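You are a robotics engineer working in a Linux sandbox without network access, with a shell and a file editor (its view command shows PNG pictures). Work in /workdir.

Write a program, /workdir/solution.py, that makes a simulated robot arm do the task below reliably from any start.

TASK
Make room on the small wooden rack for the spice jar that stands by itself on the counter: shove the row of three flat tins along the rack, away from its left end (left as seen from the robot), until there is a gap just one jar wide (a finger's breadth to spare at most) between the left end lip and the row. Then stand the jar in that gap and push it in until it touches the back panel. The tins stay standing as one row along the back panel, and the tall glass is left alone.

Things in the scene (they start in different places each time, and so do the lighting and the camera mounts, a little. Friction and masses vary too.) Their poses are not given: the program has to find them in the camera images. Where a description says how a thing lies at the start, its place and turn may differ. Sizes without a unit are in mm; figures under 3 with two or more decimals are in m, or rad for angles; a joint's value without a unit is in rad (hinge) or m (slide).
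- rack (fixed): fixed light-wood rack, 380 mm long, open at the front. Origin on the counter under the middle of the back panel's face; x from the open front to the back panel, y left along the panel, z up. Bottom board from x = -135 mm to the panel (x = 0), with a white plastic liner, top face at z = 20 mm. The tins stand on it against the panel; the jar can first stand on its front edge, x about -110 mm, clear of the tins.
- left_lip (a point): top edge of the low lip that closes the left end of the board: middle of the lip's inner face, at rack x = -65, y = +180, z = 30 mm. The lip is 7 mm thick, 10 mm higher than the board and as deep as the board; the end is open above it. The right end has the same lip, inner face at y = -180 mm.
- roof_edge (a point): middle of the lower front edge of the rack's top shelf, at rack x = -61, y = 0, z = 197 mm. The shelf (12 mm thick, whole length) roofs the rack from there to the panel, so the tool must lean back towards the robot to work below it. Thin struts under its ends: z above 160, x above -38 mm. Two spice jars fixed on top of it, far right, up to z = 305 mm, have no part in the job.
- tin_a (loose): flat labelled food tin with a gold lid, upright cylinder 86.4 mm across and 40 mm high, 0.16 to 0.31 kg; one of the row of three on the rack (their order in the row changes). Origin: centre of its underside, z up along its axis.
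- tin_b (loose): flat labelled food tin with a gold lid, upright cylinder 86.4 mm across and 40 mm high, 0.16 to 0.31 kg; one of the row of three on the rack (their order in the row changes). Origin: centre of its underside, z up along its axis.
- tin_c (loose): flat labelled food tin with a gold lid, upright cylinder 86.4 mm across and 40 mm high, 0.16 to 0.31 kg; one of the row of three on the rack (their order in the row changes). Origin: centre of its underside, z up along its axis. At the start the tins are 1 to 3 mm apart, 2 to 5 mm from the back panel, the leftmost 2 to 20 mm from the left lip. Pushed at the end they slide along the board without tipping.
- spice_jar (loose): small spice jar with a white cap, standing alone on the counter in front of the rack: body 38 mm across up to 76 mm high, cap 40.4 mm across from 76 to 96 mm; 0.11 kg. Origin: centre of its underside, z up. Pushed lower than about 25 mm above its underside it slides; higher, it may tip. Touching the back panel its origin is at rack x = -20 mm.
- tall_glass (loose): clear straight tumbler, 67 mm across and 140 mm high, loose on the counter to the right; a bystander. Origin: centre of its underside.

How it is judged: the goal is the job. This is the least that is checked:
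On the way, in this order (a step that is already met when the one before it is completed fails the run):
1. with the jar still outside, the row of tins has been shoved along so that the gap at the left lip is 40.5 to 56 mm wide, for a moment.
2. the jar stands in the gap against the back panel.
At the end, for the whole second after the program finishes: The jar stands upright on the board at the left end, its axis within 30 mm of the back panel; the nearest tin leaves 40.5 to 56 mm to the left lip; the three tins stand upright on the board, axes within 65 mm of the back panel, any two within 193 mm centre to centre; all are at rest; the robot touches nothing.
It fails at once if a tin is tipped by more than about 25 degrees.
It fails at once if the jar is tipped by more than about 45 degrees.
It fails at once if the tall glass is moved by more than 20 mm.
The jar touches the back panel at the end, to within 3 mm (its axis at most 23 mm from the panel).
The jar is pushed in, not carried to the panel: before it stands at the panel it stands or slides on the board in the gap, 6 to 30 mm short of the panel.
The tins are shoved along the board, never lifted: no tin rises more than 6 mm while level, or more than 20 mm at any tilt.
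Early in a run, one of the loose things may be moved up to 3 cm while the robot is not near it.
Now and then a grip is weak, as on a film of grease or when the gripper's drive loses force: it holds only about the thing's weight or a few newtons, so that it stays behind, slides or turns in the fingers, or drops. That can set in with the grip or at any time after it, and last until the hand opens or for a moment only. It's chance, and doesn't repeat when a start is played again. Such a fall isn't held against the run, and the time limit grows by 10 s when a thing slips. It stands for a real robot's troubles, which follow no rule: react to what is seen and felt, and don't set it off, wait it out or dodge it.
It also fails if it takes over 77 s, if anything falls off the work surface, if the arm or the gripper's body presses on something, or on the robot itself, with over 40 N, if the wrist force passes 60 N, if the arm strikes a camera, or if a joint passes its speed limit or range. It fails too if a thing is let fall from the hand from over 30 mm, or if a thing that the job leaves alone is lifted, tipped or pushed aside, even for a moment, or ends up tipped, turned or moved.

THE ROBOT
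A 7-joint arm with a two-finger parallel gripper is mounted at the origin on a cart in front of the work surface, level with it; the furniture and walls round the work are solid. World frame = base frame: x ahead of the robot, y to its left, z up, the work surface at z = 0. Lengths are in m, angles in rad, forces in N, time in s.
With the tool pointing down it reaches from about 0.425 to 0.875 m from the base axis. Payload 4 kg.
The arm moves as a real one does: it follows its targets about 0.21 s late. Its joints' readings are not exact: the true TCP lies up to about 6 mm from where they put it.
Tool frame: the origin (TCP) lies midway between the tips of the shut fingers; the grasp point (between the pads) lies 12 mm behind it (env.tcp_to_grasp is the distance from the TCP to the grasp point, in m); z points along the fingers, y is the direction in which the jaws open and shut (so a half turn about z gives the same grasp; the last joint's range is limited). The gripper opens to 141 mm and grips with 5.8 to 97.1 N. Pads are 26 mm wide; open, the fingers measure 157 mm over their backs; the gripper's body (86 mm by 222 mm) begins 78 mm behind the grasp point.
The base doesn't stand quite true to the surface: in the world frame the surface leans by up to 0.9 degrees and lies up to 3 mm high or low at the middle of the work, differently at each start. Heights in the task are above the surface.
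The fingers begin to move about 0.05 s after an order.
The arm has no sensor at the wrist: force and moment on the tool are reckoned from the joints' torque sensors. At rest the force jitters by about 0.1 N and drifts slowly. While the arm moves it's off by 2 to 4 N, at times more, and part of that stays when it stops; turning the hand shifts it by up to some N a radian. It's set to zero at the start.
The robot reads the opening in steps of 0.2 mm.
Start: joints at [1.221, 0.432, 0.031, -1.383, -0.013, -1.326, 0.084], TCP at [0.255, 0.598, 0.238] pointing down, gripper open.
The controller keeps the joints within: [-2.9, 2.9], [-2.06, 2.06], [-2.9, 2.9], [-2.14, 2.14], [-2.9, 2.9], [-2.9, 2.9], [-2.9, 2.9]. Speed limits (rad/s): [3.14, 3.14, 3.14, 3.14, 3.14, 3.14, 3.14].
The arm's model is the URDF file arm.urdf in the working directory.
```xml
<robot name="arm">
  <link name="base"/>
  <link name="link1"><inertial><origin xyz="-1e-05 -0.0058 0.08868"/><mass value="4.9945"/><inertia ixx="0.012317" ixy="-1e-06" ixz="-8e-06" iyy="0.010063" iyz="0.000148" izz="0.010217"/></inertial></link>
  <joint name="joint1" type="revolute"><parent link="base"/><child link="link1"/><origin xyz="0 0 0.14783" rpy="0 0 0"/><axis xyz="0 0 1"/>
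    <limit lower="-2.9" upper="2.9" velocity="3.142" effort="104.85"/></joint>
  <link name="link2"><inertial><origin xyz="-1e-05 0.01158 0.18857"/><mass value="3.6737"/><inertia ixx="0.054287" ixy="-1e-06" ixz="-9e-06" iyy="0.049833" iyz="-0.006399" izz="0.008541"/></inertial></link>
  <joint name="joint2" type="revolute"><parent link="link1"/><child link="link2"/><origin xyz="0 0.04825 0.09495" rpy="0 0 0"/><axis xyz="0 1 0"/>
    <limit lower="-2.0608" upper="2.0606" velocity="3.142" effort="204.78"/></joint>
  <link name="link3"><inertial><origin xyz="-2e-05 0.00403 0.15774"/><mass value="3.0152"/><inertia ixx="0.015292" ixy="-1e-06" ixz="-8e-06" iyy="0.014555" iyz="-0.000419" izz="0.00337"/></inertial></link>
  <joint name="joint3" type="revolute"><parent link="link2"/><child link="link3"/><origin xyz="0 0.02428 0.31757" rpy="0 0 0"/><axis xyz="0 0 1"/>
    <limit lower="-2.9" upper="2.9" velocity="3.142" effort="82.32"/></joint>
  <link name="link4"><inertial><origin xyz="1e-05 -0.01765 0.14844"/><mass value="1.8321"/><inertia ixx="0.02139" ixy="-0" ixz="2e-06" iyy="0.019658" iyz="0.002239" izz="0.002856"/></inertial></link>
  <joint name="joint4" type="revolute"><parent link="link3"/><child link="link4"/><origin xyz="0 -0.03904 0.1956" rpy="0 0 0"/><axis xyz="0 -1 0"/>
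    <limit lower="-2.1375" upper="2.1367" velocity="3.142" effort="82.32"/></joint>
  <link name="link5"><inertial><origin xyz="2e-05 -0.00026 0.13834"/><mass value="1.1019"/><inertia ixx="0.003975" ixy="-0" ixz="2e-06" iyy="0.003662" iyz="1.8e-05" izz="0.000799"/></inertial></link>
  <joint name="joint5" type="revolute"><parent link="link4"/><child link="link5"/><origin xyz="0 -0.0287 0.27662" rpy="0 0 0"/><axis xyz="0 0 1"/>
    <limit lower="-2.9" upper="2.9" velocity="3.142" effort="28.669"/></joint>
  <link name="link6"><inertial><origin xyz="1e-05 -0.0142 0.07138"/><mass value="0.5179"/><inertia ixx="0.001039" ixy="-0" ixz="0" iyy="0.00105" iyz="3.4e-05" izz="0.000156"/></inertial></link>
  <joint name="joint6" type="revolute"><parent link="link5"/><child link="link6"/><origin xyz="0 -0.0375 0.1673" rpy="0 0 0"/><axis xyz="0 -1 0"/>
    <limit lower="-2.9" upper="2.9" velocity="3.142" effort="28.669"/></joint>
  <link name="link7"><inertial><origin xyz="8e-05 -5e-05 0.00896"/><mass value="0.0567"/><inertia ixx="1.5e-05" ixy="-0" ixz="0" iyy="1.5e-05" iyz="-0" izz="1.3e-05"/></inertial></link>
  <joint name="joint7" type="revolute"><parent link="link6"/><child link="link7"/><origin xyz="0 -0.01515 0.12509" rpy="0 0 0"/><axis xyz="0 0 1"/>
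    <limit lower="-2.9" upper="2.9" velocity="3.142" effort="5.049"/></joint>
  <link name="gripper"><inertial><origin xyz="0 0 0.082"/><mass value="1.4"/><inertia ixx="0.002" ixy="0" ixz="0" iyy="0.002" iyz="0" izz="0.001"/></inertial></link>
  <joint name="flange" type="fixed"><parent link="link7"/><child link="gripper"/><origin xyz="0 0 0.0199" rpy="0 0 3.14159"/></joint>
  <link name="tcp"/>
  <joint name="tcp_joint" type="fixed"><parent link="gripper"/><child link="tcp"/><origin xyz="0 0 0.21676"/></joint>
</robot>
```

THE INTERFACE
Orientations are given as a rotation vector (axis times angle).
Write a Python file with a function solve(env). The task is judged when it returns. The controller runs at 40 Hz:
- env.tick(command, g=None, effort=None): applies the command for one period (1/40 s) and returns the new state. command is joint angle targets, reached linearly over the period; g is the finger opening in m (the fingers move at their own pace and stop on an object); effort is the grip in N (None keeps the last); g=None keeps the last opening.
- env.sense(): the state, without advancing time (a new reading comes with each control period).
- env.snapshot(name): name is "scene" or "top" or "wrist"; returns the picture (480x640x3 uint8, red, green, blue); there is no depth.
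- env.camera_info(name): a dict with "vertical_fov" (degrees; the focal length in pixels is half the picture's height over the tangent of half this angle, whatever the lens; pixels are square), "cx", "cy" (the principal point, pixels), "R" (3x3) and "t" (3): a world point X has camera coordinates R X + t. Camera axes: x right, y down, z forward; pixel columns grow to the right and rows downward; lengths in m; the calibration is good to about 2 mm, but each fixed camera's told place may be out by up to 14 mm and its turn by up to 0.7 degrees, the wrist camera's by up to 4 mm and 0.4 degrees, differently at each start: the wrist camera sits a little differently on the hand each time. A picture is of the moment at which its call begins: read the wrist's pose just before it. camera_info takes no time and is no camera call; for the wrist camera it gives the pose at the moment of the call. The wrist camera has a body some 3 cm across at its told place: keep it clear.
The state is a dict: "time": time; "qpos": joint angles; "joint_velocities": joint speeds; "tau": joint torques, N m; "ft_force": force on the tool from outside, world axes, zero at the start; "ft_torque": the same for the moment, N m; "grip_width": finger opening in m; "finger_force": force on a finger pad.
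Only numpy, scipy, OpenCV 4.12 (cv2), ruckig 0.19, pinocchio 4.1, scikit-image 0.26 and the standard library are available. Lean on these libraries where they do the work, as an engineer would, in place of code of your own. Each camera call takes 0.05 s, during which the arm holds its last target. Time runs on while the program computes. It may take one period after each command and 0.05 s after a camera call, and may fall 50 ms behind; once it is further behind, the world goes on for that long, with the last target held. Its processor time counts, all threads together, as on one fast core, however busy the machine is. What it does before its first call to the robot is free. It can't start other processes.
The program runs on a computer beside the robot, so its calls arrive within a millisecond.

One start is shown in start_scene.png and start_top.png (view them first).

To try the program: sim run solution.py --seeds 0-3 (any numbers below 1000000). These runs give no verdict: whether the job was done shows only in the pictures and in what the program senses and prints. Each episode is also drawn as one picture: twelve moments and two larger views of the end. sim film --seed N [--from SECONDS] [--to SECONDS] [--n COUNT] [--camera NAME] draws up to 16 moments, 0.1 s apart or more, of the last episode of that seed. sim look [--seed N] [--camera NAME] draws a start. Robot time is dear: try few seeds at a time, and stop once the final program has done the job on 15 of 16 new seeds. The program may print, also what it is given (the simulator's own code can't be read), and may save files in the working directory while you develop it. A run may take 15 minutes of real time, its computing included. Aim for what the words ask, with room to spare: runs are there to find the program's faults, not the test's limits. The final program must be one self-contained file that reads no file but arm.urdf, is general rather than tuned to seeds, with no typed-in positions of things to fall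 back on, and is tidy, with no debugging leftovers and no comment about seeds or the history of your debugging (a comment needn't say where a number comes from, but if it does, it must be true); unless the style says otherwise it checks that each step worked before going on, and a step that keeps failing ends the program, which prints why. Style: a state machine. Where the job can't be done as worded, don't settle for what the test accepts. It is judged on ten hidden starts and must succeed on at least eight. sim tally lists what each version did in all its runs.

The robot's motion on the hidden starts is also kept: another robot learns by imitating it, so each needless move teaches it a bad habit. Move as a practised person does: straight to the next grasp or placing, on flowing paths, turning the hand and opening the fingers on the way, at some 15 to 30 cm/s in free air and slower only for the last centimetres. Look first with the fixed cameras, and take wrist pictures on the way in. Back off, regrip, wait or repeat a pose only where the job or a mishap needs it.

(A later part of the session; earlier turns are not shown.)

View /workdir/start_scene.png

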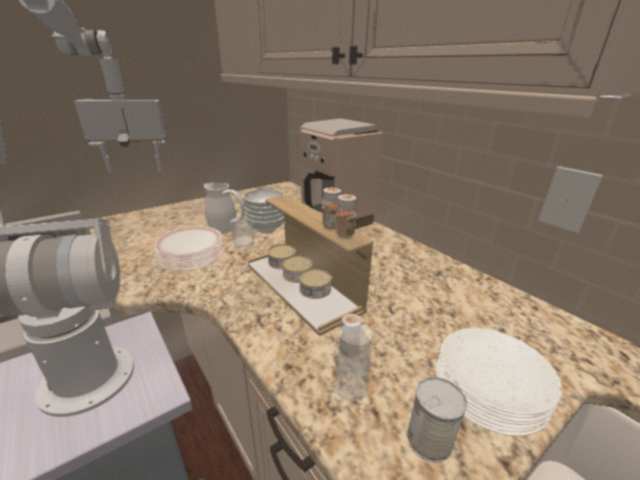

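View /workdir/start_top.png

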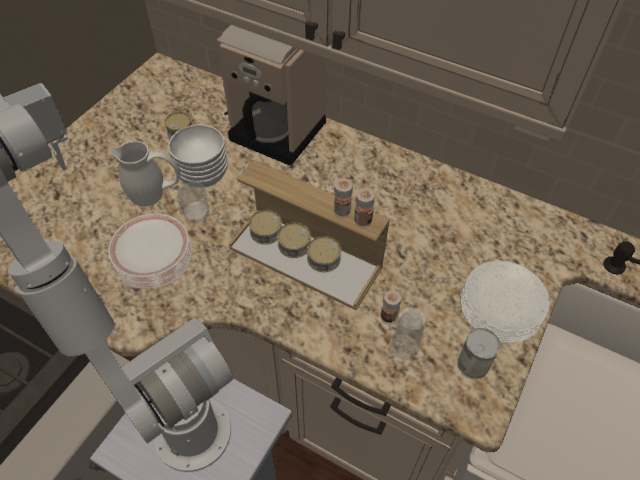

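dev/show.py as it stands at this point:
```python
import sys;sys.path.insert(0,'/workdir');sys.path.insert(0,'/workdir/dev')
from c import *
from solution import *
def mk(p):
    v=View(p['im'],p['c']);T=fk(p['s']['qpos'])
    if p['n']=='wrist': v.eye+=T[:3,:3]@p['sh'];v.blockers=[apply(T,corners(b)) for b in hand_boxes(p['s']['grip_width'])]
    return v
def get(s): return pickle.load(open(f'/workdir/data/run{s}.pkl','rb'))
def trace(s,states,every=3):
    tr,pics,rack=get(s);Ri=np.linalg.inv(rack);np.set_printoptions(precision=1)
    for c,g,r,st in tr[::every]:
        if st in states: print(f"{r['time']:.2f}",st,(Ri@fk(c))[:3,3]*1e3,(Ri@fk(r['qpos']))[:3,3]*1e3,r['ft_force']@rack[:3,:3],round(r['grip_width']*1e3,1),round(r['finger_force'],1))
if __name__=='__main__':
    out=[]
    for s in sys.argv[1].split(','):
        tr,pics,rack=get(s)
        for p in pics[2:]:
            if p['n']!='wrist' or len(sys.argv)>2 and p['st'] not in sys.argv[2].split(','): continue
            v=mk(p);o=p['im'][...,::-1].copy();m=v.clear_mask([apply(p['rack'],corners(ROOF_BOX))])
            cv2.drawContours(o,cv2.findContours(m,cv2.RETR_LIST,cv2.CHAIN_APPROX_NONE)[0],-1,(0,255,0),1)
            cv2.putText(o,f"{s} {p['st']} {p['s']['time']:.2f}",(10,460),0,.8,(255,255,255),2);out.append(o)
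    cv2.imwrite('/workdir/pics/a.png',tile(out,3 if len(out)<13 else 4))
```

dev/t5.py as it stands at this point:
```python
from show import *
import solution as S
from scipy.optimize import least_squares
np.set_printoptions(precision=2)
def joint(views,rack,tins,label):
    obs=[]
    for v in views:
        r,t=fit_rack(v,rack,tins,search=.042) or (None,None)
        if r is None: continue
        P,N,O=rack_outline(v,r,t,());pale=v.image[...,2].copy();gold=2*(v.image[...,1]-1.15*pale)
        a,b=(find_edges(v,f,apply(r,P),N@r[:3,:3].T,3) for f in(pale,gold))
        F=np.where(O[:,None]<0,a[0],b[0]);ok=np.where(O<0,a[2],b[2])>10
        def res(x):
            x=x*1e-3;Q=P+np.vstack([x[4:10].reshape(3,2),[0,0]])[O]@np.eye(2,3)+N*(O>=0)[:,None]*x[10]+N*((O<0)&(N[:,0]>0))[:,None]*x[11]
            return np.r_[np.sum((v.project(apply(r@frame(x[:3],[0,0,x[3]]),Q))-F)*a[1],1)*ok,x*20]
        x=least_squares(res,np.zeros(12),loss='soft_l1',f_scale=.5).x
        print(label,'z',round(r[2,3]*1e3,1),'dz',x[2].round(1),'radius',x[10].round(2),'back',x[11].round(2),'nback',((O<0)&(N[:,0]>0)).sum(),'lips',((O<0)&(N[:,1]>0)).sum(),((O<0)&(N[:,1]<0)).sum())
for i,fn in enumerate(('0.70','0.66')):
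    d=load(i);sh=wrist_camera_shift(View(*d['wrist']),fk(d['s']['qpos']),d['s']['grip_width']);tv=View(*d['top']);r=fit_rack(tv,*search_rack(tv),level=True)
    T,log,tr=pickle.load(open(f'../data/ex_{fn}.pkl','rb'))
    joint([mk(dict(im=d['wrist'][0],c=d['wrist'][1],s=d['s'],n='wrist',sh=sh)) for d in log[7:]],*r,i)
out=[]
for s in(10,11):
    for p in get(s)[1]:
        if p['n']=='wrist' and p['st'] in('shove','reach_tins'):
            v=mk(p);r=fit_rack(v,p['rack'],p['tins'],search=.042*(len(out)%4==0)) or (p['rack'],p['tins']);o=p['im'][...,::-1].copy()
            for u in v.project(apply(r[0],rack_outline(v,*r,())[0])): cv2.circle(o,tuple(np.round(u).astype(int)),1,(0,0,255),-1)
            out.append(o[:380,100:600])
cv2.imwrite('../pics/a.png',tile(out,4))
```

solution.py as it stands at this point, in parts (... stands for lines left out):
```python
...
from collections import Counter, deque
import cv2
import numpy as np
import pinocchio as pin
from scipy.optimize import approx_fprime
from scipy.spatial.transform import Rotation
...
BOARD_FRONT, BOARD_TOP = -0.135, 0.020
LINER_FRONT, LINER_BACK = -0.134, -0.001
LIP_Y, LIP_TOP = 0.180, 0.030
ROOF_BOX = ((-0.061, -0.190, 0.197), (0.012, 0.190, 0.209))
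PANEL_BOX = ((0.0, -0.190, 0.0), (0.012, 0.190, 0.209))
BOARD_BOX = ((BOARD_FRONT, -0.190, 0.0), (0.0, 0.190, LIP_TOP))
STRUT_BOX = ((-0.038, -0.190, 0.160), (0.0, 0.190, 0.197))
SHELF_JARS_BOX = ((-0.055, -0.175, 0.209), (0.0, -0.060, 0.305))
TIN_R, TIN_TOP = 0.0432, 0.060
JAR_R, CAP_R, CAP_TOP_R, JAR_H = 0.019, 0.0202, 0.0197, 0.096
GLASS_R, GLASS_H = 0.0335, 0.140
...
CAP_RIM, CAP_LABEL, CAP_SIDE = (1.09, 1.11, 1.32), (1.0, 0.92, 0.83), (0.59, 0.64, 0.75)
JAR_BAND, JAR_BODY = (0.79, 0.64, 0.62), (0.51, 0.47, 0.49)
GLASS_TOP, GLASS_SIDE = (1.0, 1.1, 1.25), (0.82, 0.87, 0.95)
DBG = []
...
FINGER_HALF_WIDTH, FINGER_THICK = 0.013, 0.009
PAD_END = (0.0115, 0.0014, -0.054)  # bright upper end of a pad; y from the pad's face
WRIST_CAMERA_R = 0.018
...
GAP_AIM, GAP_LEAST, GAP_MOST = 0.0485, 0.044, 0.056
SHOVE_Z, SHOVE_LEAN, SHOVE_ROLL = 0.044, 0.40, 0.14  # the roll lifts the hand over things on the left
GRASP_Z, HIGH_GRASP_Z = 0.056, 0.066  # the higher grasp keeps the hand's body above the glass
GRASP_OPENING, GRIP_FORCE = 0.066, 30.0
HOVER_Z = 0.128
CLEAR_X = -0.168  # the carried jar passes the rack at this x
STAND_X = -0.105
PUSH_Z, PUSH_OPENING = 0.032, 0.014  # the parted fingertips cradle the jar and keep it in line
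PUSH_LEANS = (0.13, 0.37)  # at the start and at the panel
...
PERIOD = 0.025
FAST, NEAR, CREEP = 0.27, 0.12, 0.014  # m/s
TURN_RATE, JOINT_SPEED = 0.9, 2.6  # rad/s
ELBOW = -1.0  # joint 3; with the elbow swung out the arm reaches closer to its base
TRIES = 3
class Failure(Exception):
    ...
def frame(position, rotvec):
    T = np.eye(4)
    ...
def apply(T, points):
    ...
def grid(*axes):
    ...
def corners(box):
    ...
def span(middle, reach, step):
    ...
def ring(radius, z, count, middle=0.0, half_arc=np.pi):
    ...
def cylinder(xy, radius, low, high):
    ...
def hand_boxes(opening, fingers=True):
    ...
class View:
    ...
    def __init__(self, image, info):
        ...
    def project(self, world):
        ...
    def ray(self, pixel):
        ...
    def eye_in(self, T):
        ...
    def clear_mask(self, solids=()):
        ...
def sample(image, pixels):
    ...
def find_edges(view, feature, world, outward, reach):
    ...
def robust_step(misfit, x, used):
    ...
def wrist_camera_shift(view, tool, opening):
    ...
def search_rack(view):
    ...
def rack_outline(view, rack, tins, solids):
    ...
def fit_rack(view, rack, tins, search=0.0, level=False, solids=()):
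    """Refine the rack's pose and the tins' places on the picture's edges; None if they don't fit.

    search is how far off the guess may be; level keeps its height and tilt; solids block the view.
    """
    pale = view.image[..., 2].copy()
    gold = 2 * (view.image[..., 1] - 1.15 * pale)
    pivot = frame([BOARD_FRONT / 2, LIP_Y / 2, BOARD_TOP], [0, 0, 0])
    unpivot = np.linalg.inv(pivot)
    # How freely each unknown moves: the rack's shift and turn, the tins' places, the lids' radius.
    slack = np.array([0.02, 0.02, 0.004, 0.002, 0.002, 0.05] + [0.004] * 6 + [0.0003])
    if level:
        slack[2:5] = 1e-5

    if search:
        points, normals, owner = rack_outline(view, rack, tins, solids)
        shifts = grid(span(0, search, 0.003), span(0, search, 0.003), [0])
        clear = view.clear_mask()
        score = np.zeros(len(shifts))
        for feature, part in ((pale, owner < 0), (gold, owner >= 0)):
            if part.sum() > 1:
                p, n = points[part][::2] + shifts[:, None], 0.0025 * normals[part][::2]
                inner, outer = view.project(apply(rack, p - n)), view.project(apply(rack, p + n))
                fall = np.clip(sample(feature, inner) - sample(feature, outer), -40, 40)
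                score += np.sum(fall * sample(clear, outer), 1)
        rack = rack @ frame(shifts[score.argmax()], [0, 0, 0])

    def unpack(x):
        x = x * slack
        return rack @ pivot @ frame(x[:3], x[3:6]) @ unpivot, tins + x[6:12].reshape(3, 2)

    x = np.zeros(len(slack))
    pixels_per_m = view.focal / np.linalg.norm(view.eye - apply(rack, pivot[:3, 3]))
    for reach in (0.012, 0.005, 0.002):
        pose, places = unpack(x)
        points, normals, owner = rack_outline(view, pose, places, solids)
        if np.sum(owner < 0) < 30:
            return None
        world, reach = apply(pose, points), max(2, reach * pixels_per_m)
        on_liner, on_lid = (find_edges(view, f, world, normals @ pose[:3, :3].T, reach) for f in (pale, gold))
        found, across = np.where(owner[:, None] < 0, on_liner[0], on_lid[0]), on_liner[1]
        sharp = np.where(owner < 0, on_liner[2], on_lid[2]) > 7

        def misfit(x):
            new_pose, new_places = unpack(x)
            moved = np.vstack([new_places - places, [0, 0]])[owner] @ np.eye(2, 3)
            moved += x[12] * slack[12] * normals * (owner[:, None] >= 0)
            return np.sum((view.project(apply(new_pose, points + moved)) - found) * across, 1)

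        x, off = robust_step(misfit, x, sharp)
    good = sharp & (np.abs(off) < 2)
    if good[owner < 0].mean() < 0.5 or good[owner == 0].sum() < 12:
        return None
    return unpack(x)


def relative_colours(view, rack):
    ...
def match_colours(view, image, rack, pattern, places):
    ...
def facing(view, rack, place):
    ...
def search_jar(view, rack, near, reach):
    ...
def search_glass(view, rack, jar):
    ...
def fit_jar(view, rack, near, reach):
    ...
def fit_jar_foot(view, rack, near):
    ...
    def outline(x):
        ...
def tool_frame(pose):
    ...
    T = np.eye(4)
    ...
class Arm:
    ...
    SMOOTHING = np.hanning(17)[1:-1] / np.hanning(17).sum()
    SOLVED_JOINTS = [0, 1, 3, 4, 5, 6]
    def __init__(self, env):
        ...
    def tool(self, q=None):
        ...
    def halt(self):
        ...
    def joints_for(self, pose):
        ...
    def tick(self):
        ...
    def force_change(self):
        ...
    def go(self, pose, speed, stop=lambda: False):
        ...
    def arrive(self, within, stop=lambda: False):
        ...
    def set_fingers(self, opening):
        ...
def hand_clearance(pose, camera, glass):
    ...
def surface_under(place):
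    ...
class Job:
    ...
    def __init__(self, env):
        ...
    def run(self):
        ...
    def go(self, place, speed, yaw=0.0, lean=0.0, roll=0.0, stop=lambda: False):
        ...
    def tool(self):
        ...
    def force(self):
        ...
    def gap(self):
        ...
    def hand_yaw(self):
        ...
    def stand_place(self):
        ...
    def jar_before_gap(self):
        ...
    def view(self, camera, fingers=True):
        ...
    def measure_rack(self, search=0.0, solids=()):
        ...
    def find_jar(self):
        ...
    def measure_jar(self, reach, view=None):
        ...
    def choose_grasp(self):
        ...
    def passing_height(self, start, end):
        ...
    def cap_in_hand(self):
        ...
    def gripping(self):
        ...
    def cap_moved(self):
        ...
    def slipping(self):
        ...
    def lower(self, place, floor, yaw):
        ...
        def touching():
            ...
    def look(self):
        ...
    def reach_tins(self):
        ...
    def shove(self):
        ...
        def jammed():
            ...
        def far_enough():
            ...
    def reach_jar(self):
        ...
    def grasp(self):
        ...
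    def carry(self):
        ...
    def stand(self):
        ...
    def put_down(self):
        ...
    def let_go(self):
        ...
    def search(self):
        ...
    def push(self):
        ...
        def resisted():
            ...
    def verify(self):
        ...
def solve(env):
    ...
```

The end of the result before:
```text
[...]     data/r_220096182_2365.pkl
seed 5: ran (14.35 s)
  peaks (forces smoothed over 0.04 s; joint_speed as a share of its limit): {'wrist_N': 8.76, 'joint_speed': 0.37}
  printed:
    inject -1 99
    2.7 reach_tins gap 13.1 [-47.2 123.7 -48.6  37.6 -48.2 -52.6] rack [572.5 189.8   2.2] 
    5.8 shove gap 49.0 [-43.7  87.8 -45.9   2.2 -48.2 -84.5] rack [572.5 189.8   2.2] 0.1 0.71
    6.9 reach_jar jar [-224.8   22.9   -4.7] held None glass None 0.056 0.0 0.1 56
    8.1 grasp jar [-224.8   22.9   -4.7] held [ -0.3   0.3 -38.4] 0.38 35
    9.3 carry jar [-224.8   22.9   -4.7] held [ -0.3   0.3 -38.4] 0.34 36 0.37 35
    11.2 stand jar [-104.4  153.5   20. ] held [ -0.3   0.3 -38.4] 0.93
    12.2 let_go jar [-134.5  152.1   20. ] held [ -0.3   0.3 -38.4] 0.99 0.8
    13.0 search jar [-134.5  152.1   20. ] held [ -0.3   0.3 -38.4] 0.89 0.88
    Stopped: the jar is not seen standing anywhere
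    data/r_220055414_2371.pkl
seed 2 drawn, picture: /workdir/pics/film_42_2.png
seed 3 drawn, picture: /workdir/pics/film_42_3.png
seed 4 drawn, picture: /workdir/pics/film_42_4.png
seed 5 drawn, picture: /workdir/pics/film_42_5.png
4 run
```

```bash
cd /workdir; sim film --seed 5 --from 9.0 --to 11.2 --n 16 --camera wrist; cd dev; python3 show.py 5,2 carry,stand,let_go,grasp; python3 -c "
from show import *
trace(5,['carry','stand'],3)" | tail -30; ls -t ../pics | head -3
```

View /workdir/pics/a.png

```text
picture: /workdir/pics/part_0_5.png
8.95 carry [-175.4  133.7   86.4] [-196.3   90.    78.9] [ 3.  -1.8 -1.9] 39.6 30.0
9.03 carry [-166.4  145.6   88.5] [-188.9  106.2   81.8] [ 3.1 -1.3 -1.2] 39.6 30.0
9.10 carry [-155.8  151.3   89.4] [-181.   121.8   84.5] [ 3.5 -0.1 -0.9] 39.6 30.0
9.22 carry [-144.3  152.5   89.6] [-166.4  141.4   87.8] [ 4.6  0.8 -0.8] 39.6 30.0
9.30 carry [-132.4  152.5   89.6] [-157.4  147.7   88.8] [ 4.3 -0.3  0.3] 39.6 30.0
9.38 stand [-120.9  152.5   89.5] [-149.4  151.2   89.3] [ 3.7 -1.  -0.2] 40.3 2.9
9.45 stand [-111.6  152.5   88.6] [-140.6  153.1   89.6] [ 3.6 -1.   0.8] 41.2 0.0
9.53 stand [-106.4  152.5   86.4] [-130.   154.    89.6] [ 4.1 -1.7  0.7] 41.4 0.0
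9.60 stand [-104.8  152.5   83.7] [-119.4  154.2   88.8] [ 4.8 -1.5  0.9] 41.4 0.0
9.68 stand [-104.7  152.5   81.4] [-112.6  153.6   87.2] [ 4.7 -0.8  0.9] 41.6 0.0
9.75 stand [-104.7  152.5   79.8] [-108.4  151.8   84.9] [ 4.8 -0.8  0.7] 41.6 0.0
9.82 stand [-104.7  152.5   78.3] [-105.8  149.7   82.8] [ 5.5 -2.6  0.7] 41.6 0.0
9.90 stand [-104.7  152.5   76.9] [-105.4  151.    80.7] [ 4.5 -0.6  0.3] 41.6 0.0
9.97 stand [-104.7  152.5   75.4] [-105.6  152.4   79.2] [ 4.7 -1.   0.3] 41.6 0.0
10.05 stand [-104.7  152.5   74. ] [-106.2  154.    77.7] [ 4.9 -1.1  0.3] 41.6 0.0
10.12 stand [-104.7  152.5   72.6] [-106.5  156.    76.3] [ 4.7 -0.6 -0. ] 41.6 0.0
10.20 stand [-104.7  152.5   71.5] [-106.8  155.8   75.1] [ 4.6 -1.5  0.2] 41.6 0.0
10.28 stand [-104.7  152.5   70.8] [-105.8  155.5   74. ] [ 4.9 -1.  -0.3] 41.6 0.0
10.35 stand [-104.7  152.5   70.6] [-104.6  155.4   73. ] [ 5.  -0.7 -0.1] 41.6 0.0
10.43 stand [-104.7  152.5   70.6] [-104.1  154.4   72.1] [ 4.9 -0.9 -0.3] 41.6 0.0
10.50 stand [-104.7  152.5   70.6] [-104.1  153.7   71.5] [ 4.8 -0.5 -0.3] 41.6 0.0
10.57 stand [-104.7  152.5   70.6] [-104.3  153.2   71.1] [ 4.8 -0.7 -0.4] 44.5 0.0
10.65 stand [-104.8  152.5   70.6] [-104.4  152.9   70.9] [ 4.7 -0.7 -0.3] 47.3 0.0
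10.72 stand [-105.9  152.5   70.6] [-104.5  152.7   70.8] [ 5.  -0.7 -0.2] 53.5 0.0
10.80 stand [-109.7  152.6   70.7] [-104.6  152.2   70.5] [ 4.9 -0.3  0.2] 62.4 0.0
10.88 stand [-116.4  152.8   70.7] [-104.8  150.9   69.2] [ 6.6 -0.9 -0.3] 65.3 0.0
10.95 stand [-124.7  153.    70.8] [-107.4  148.8   68.5] [ 5.3 -0.4 -0. ] 65.9 0.0
11.03 stand [-133.2  153.2   70.9] [-112.4  147.7   69.1] [ 5.  -1.6  0.5] 66.1 0.0
11.10 stand [-141.2  153.3   71. ] [-119.5  149.7   69.6] [ 5.2 -0.9 -0. ] 66.1 0.0
11.18 stand [-147.   153.5   71. ] [-127.8  151.    70. ] [ 5.  -1.1 -0.4] 66.1 0.0
a.png
part_0_5.png
film_42_5.png
```

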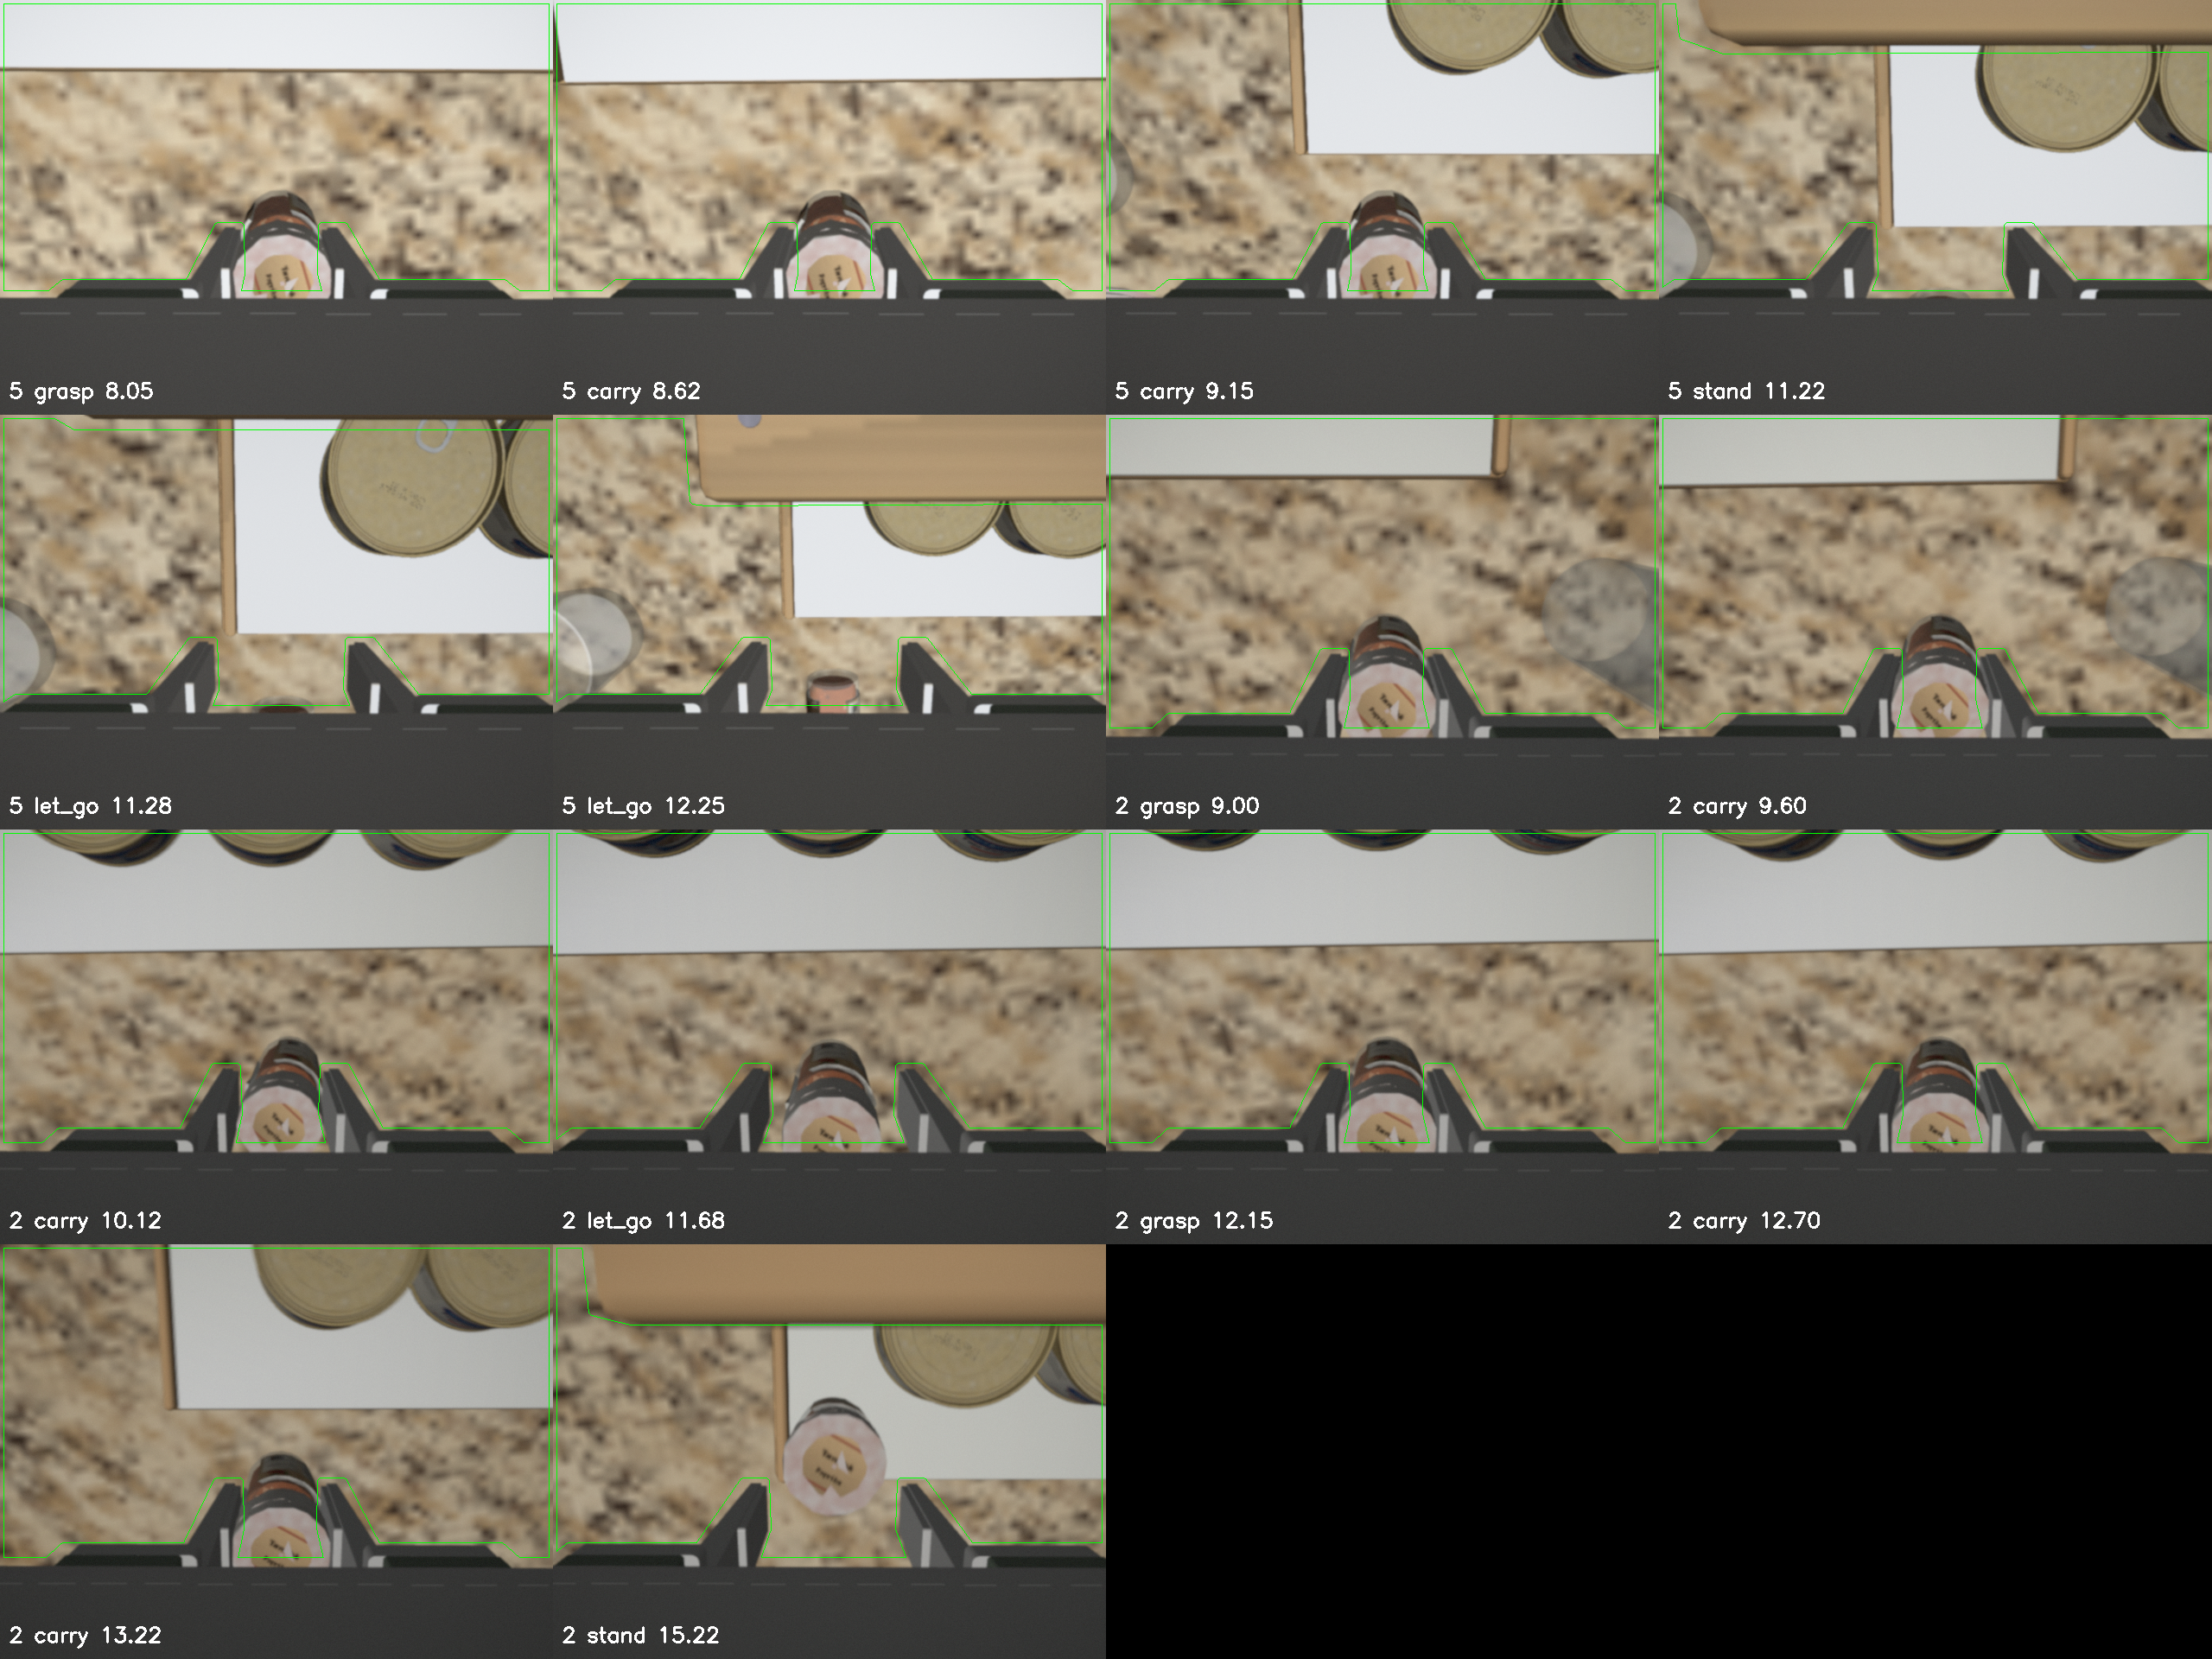

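```bash
cd /workdir/dev; cat > t6.py <<'E'
from show import *
import solution as S
np.set_printoptions(precision=1)
src=open('../solution.py').read().replace('good[owner == 0].sum() < 12','False');ns={};exec(src,ns);out=[]
for s in range(16):
    tr,pics,rack=get(s);v0=mk(pics[0]);r0,t0=fit_rack(v0,*search_rack(v0),level=True)
    p=[p for p in pics if p['n']=='top' and p['st']=='shove'][0];v=mk(p);T=r0@np.linalg.inv(p['rack'])@fk(p['s']['qpos'])
    v.blockers=[apply(T,corners(b)) for b in hand_boxes(0)]
    r=ns['fit_rack'](v,r0,p['tins'],level=True);print(s,t0[:,0]*1e3,r and r[1].ravel()*1e3,fit_rack(v,r0,p['tins'],level=True) is not None)
    out.append(cv2.resize(p['im'][140:320,220:440,::-1],None,fx=2,fy=2,interpolation=cv2.INTER_CUBIC))
cv2.imwrite('../pics/a.png',tile(out,4))
E
python3 t6.py
```

View /workdir/pics/a.png

```text
0 [-46.3 -46.8 -46.6] [-44.3  89.1 -44.3   3.6 -47.1 -83. ] True
1 [-48.1 -48.  -48.1] [-45.9  86.6 -46.8   1.8 -49.1 -84.1] True
2 [-46.4 -47.  -47.6] [-44.4  90.9 -45.4   4.2 -48.2 -82.8] True
3 [-47.2 -47.4 -48. ] [-45.7  88.1 -46.4   3.4 -48.4 -82.8] True
4 [-48.1 -47.7 -47.3] [-46.3  86.7 -46.    2.2 -47.6 -83.6] True
5 [-47.5 -48.5 -48.2] [-44.8  88.  -46.4   2.7 -49.3 -83.4] True
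6 [-47.3 -47.3 -47.5] [-45.   89.8 -45.6   4.4 -48.3 -82.4] True
7 [-46.5 -46.4 -47.5] [-44.6  90.3 -44.8   5.4 -48.7 -81.6] True
8 [-46.4 -46.9 -47.1] [-45.1  88.2 -45.6   2.7 -48.4 -83.8] True
9 [-47.3 -47.7 -48.1] [-45.   87.8 -45.7   2.7 -49.5 -84.1] True
10 [-46.9 -46.9 -46.8] [-44.9  88.8 -45.4   3.6 -47.4 -83.3] True
11 [-49.  -48.1 -48.1] [-46.1  86.  -46.1   1.7 -48.7 -84.1] True
12 [-46.5 -47.  -47.8] [-45.4  88.7 -45.    3.5 -48.1 -83.7] True
13 [-45.8 -46.2 -47.3] [-42.9  91.6 -44.2   5.2 -48.4 -82.8] True
14 [-46.7 -47.3 -46.8] [-44.7  89.2 -44.7   4.1 -47.5 -82.2] True
15 [-46.9 -47.2 -46.9] [-45.5  90.  -45.6   4.4 -47.5 -82.4] True
```

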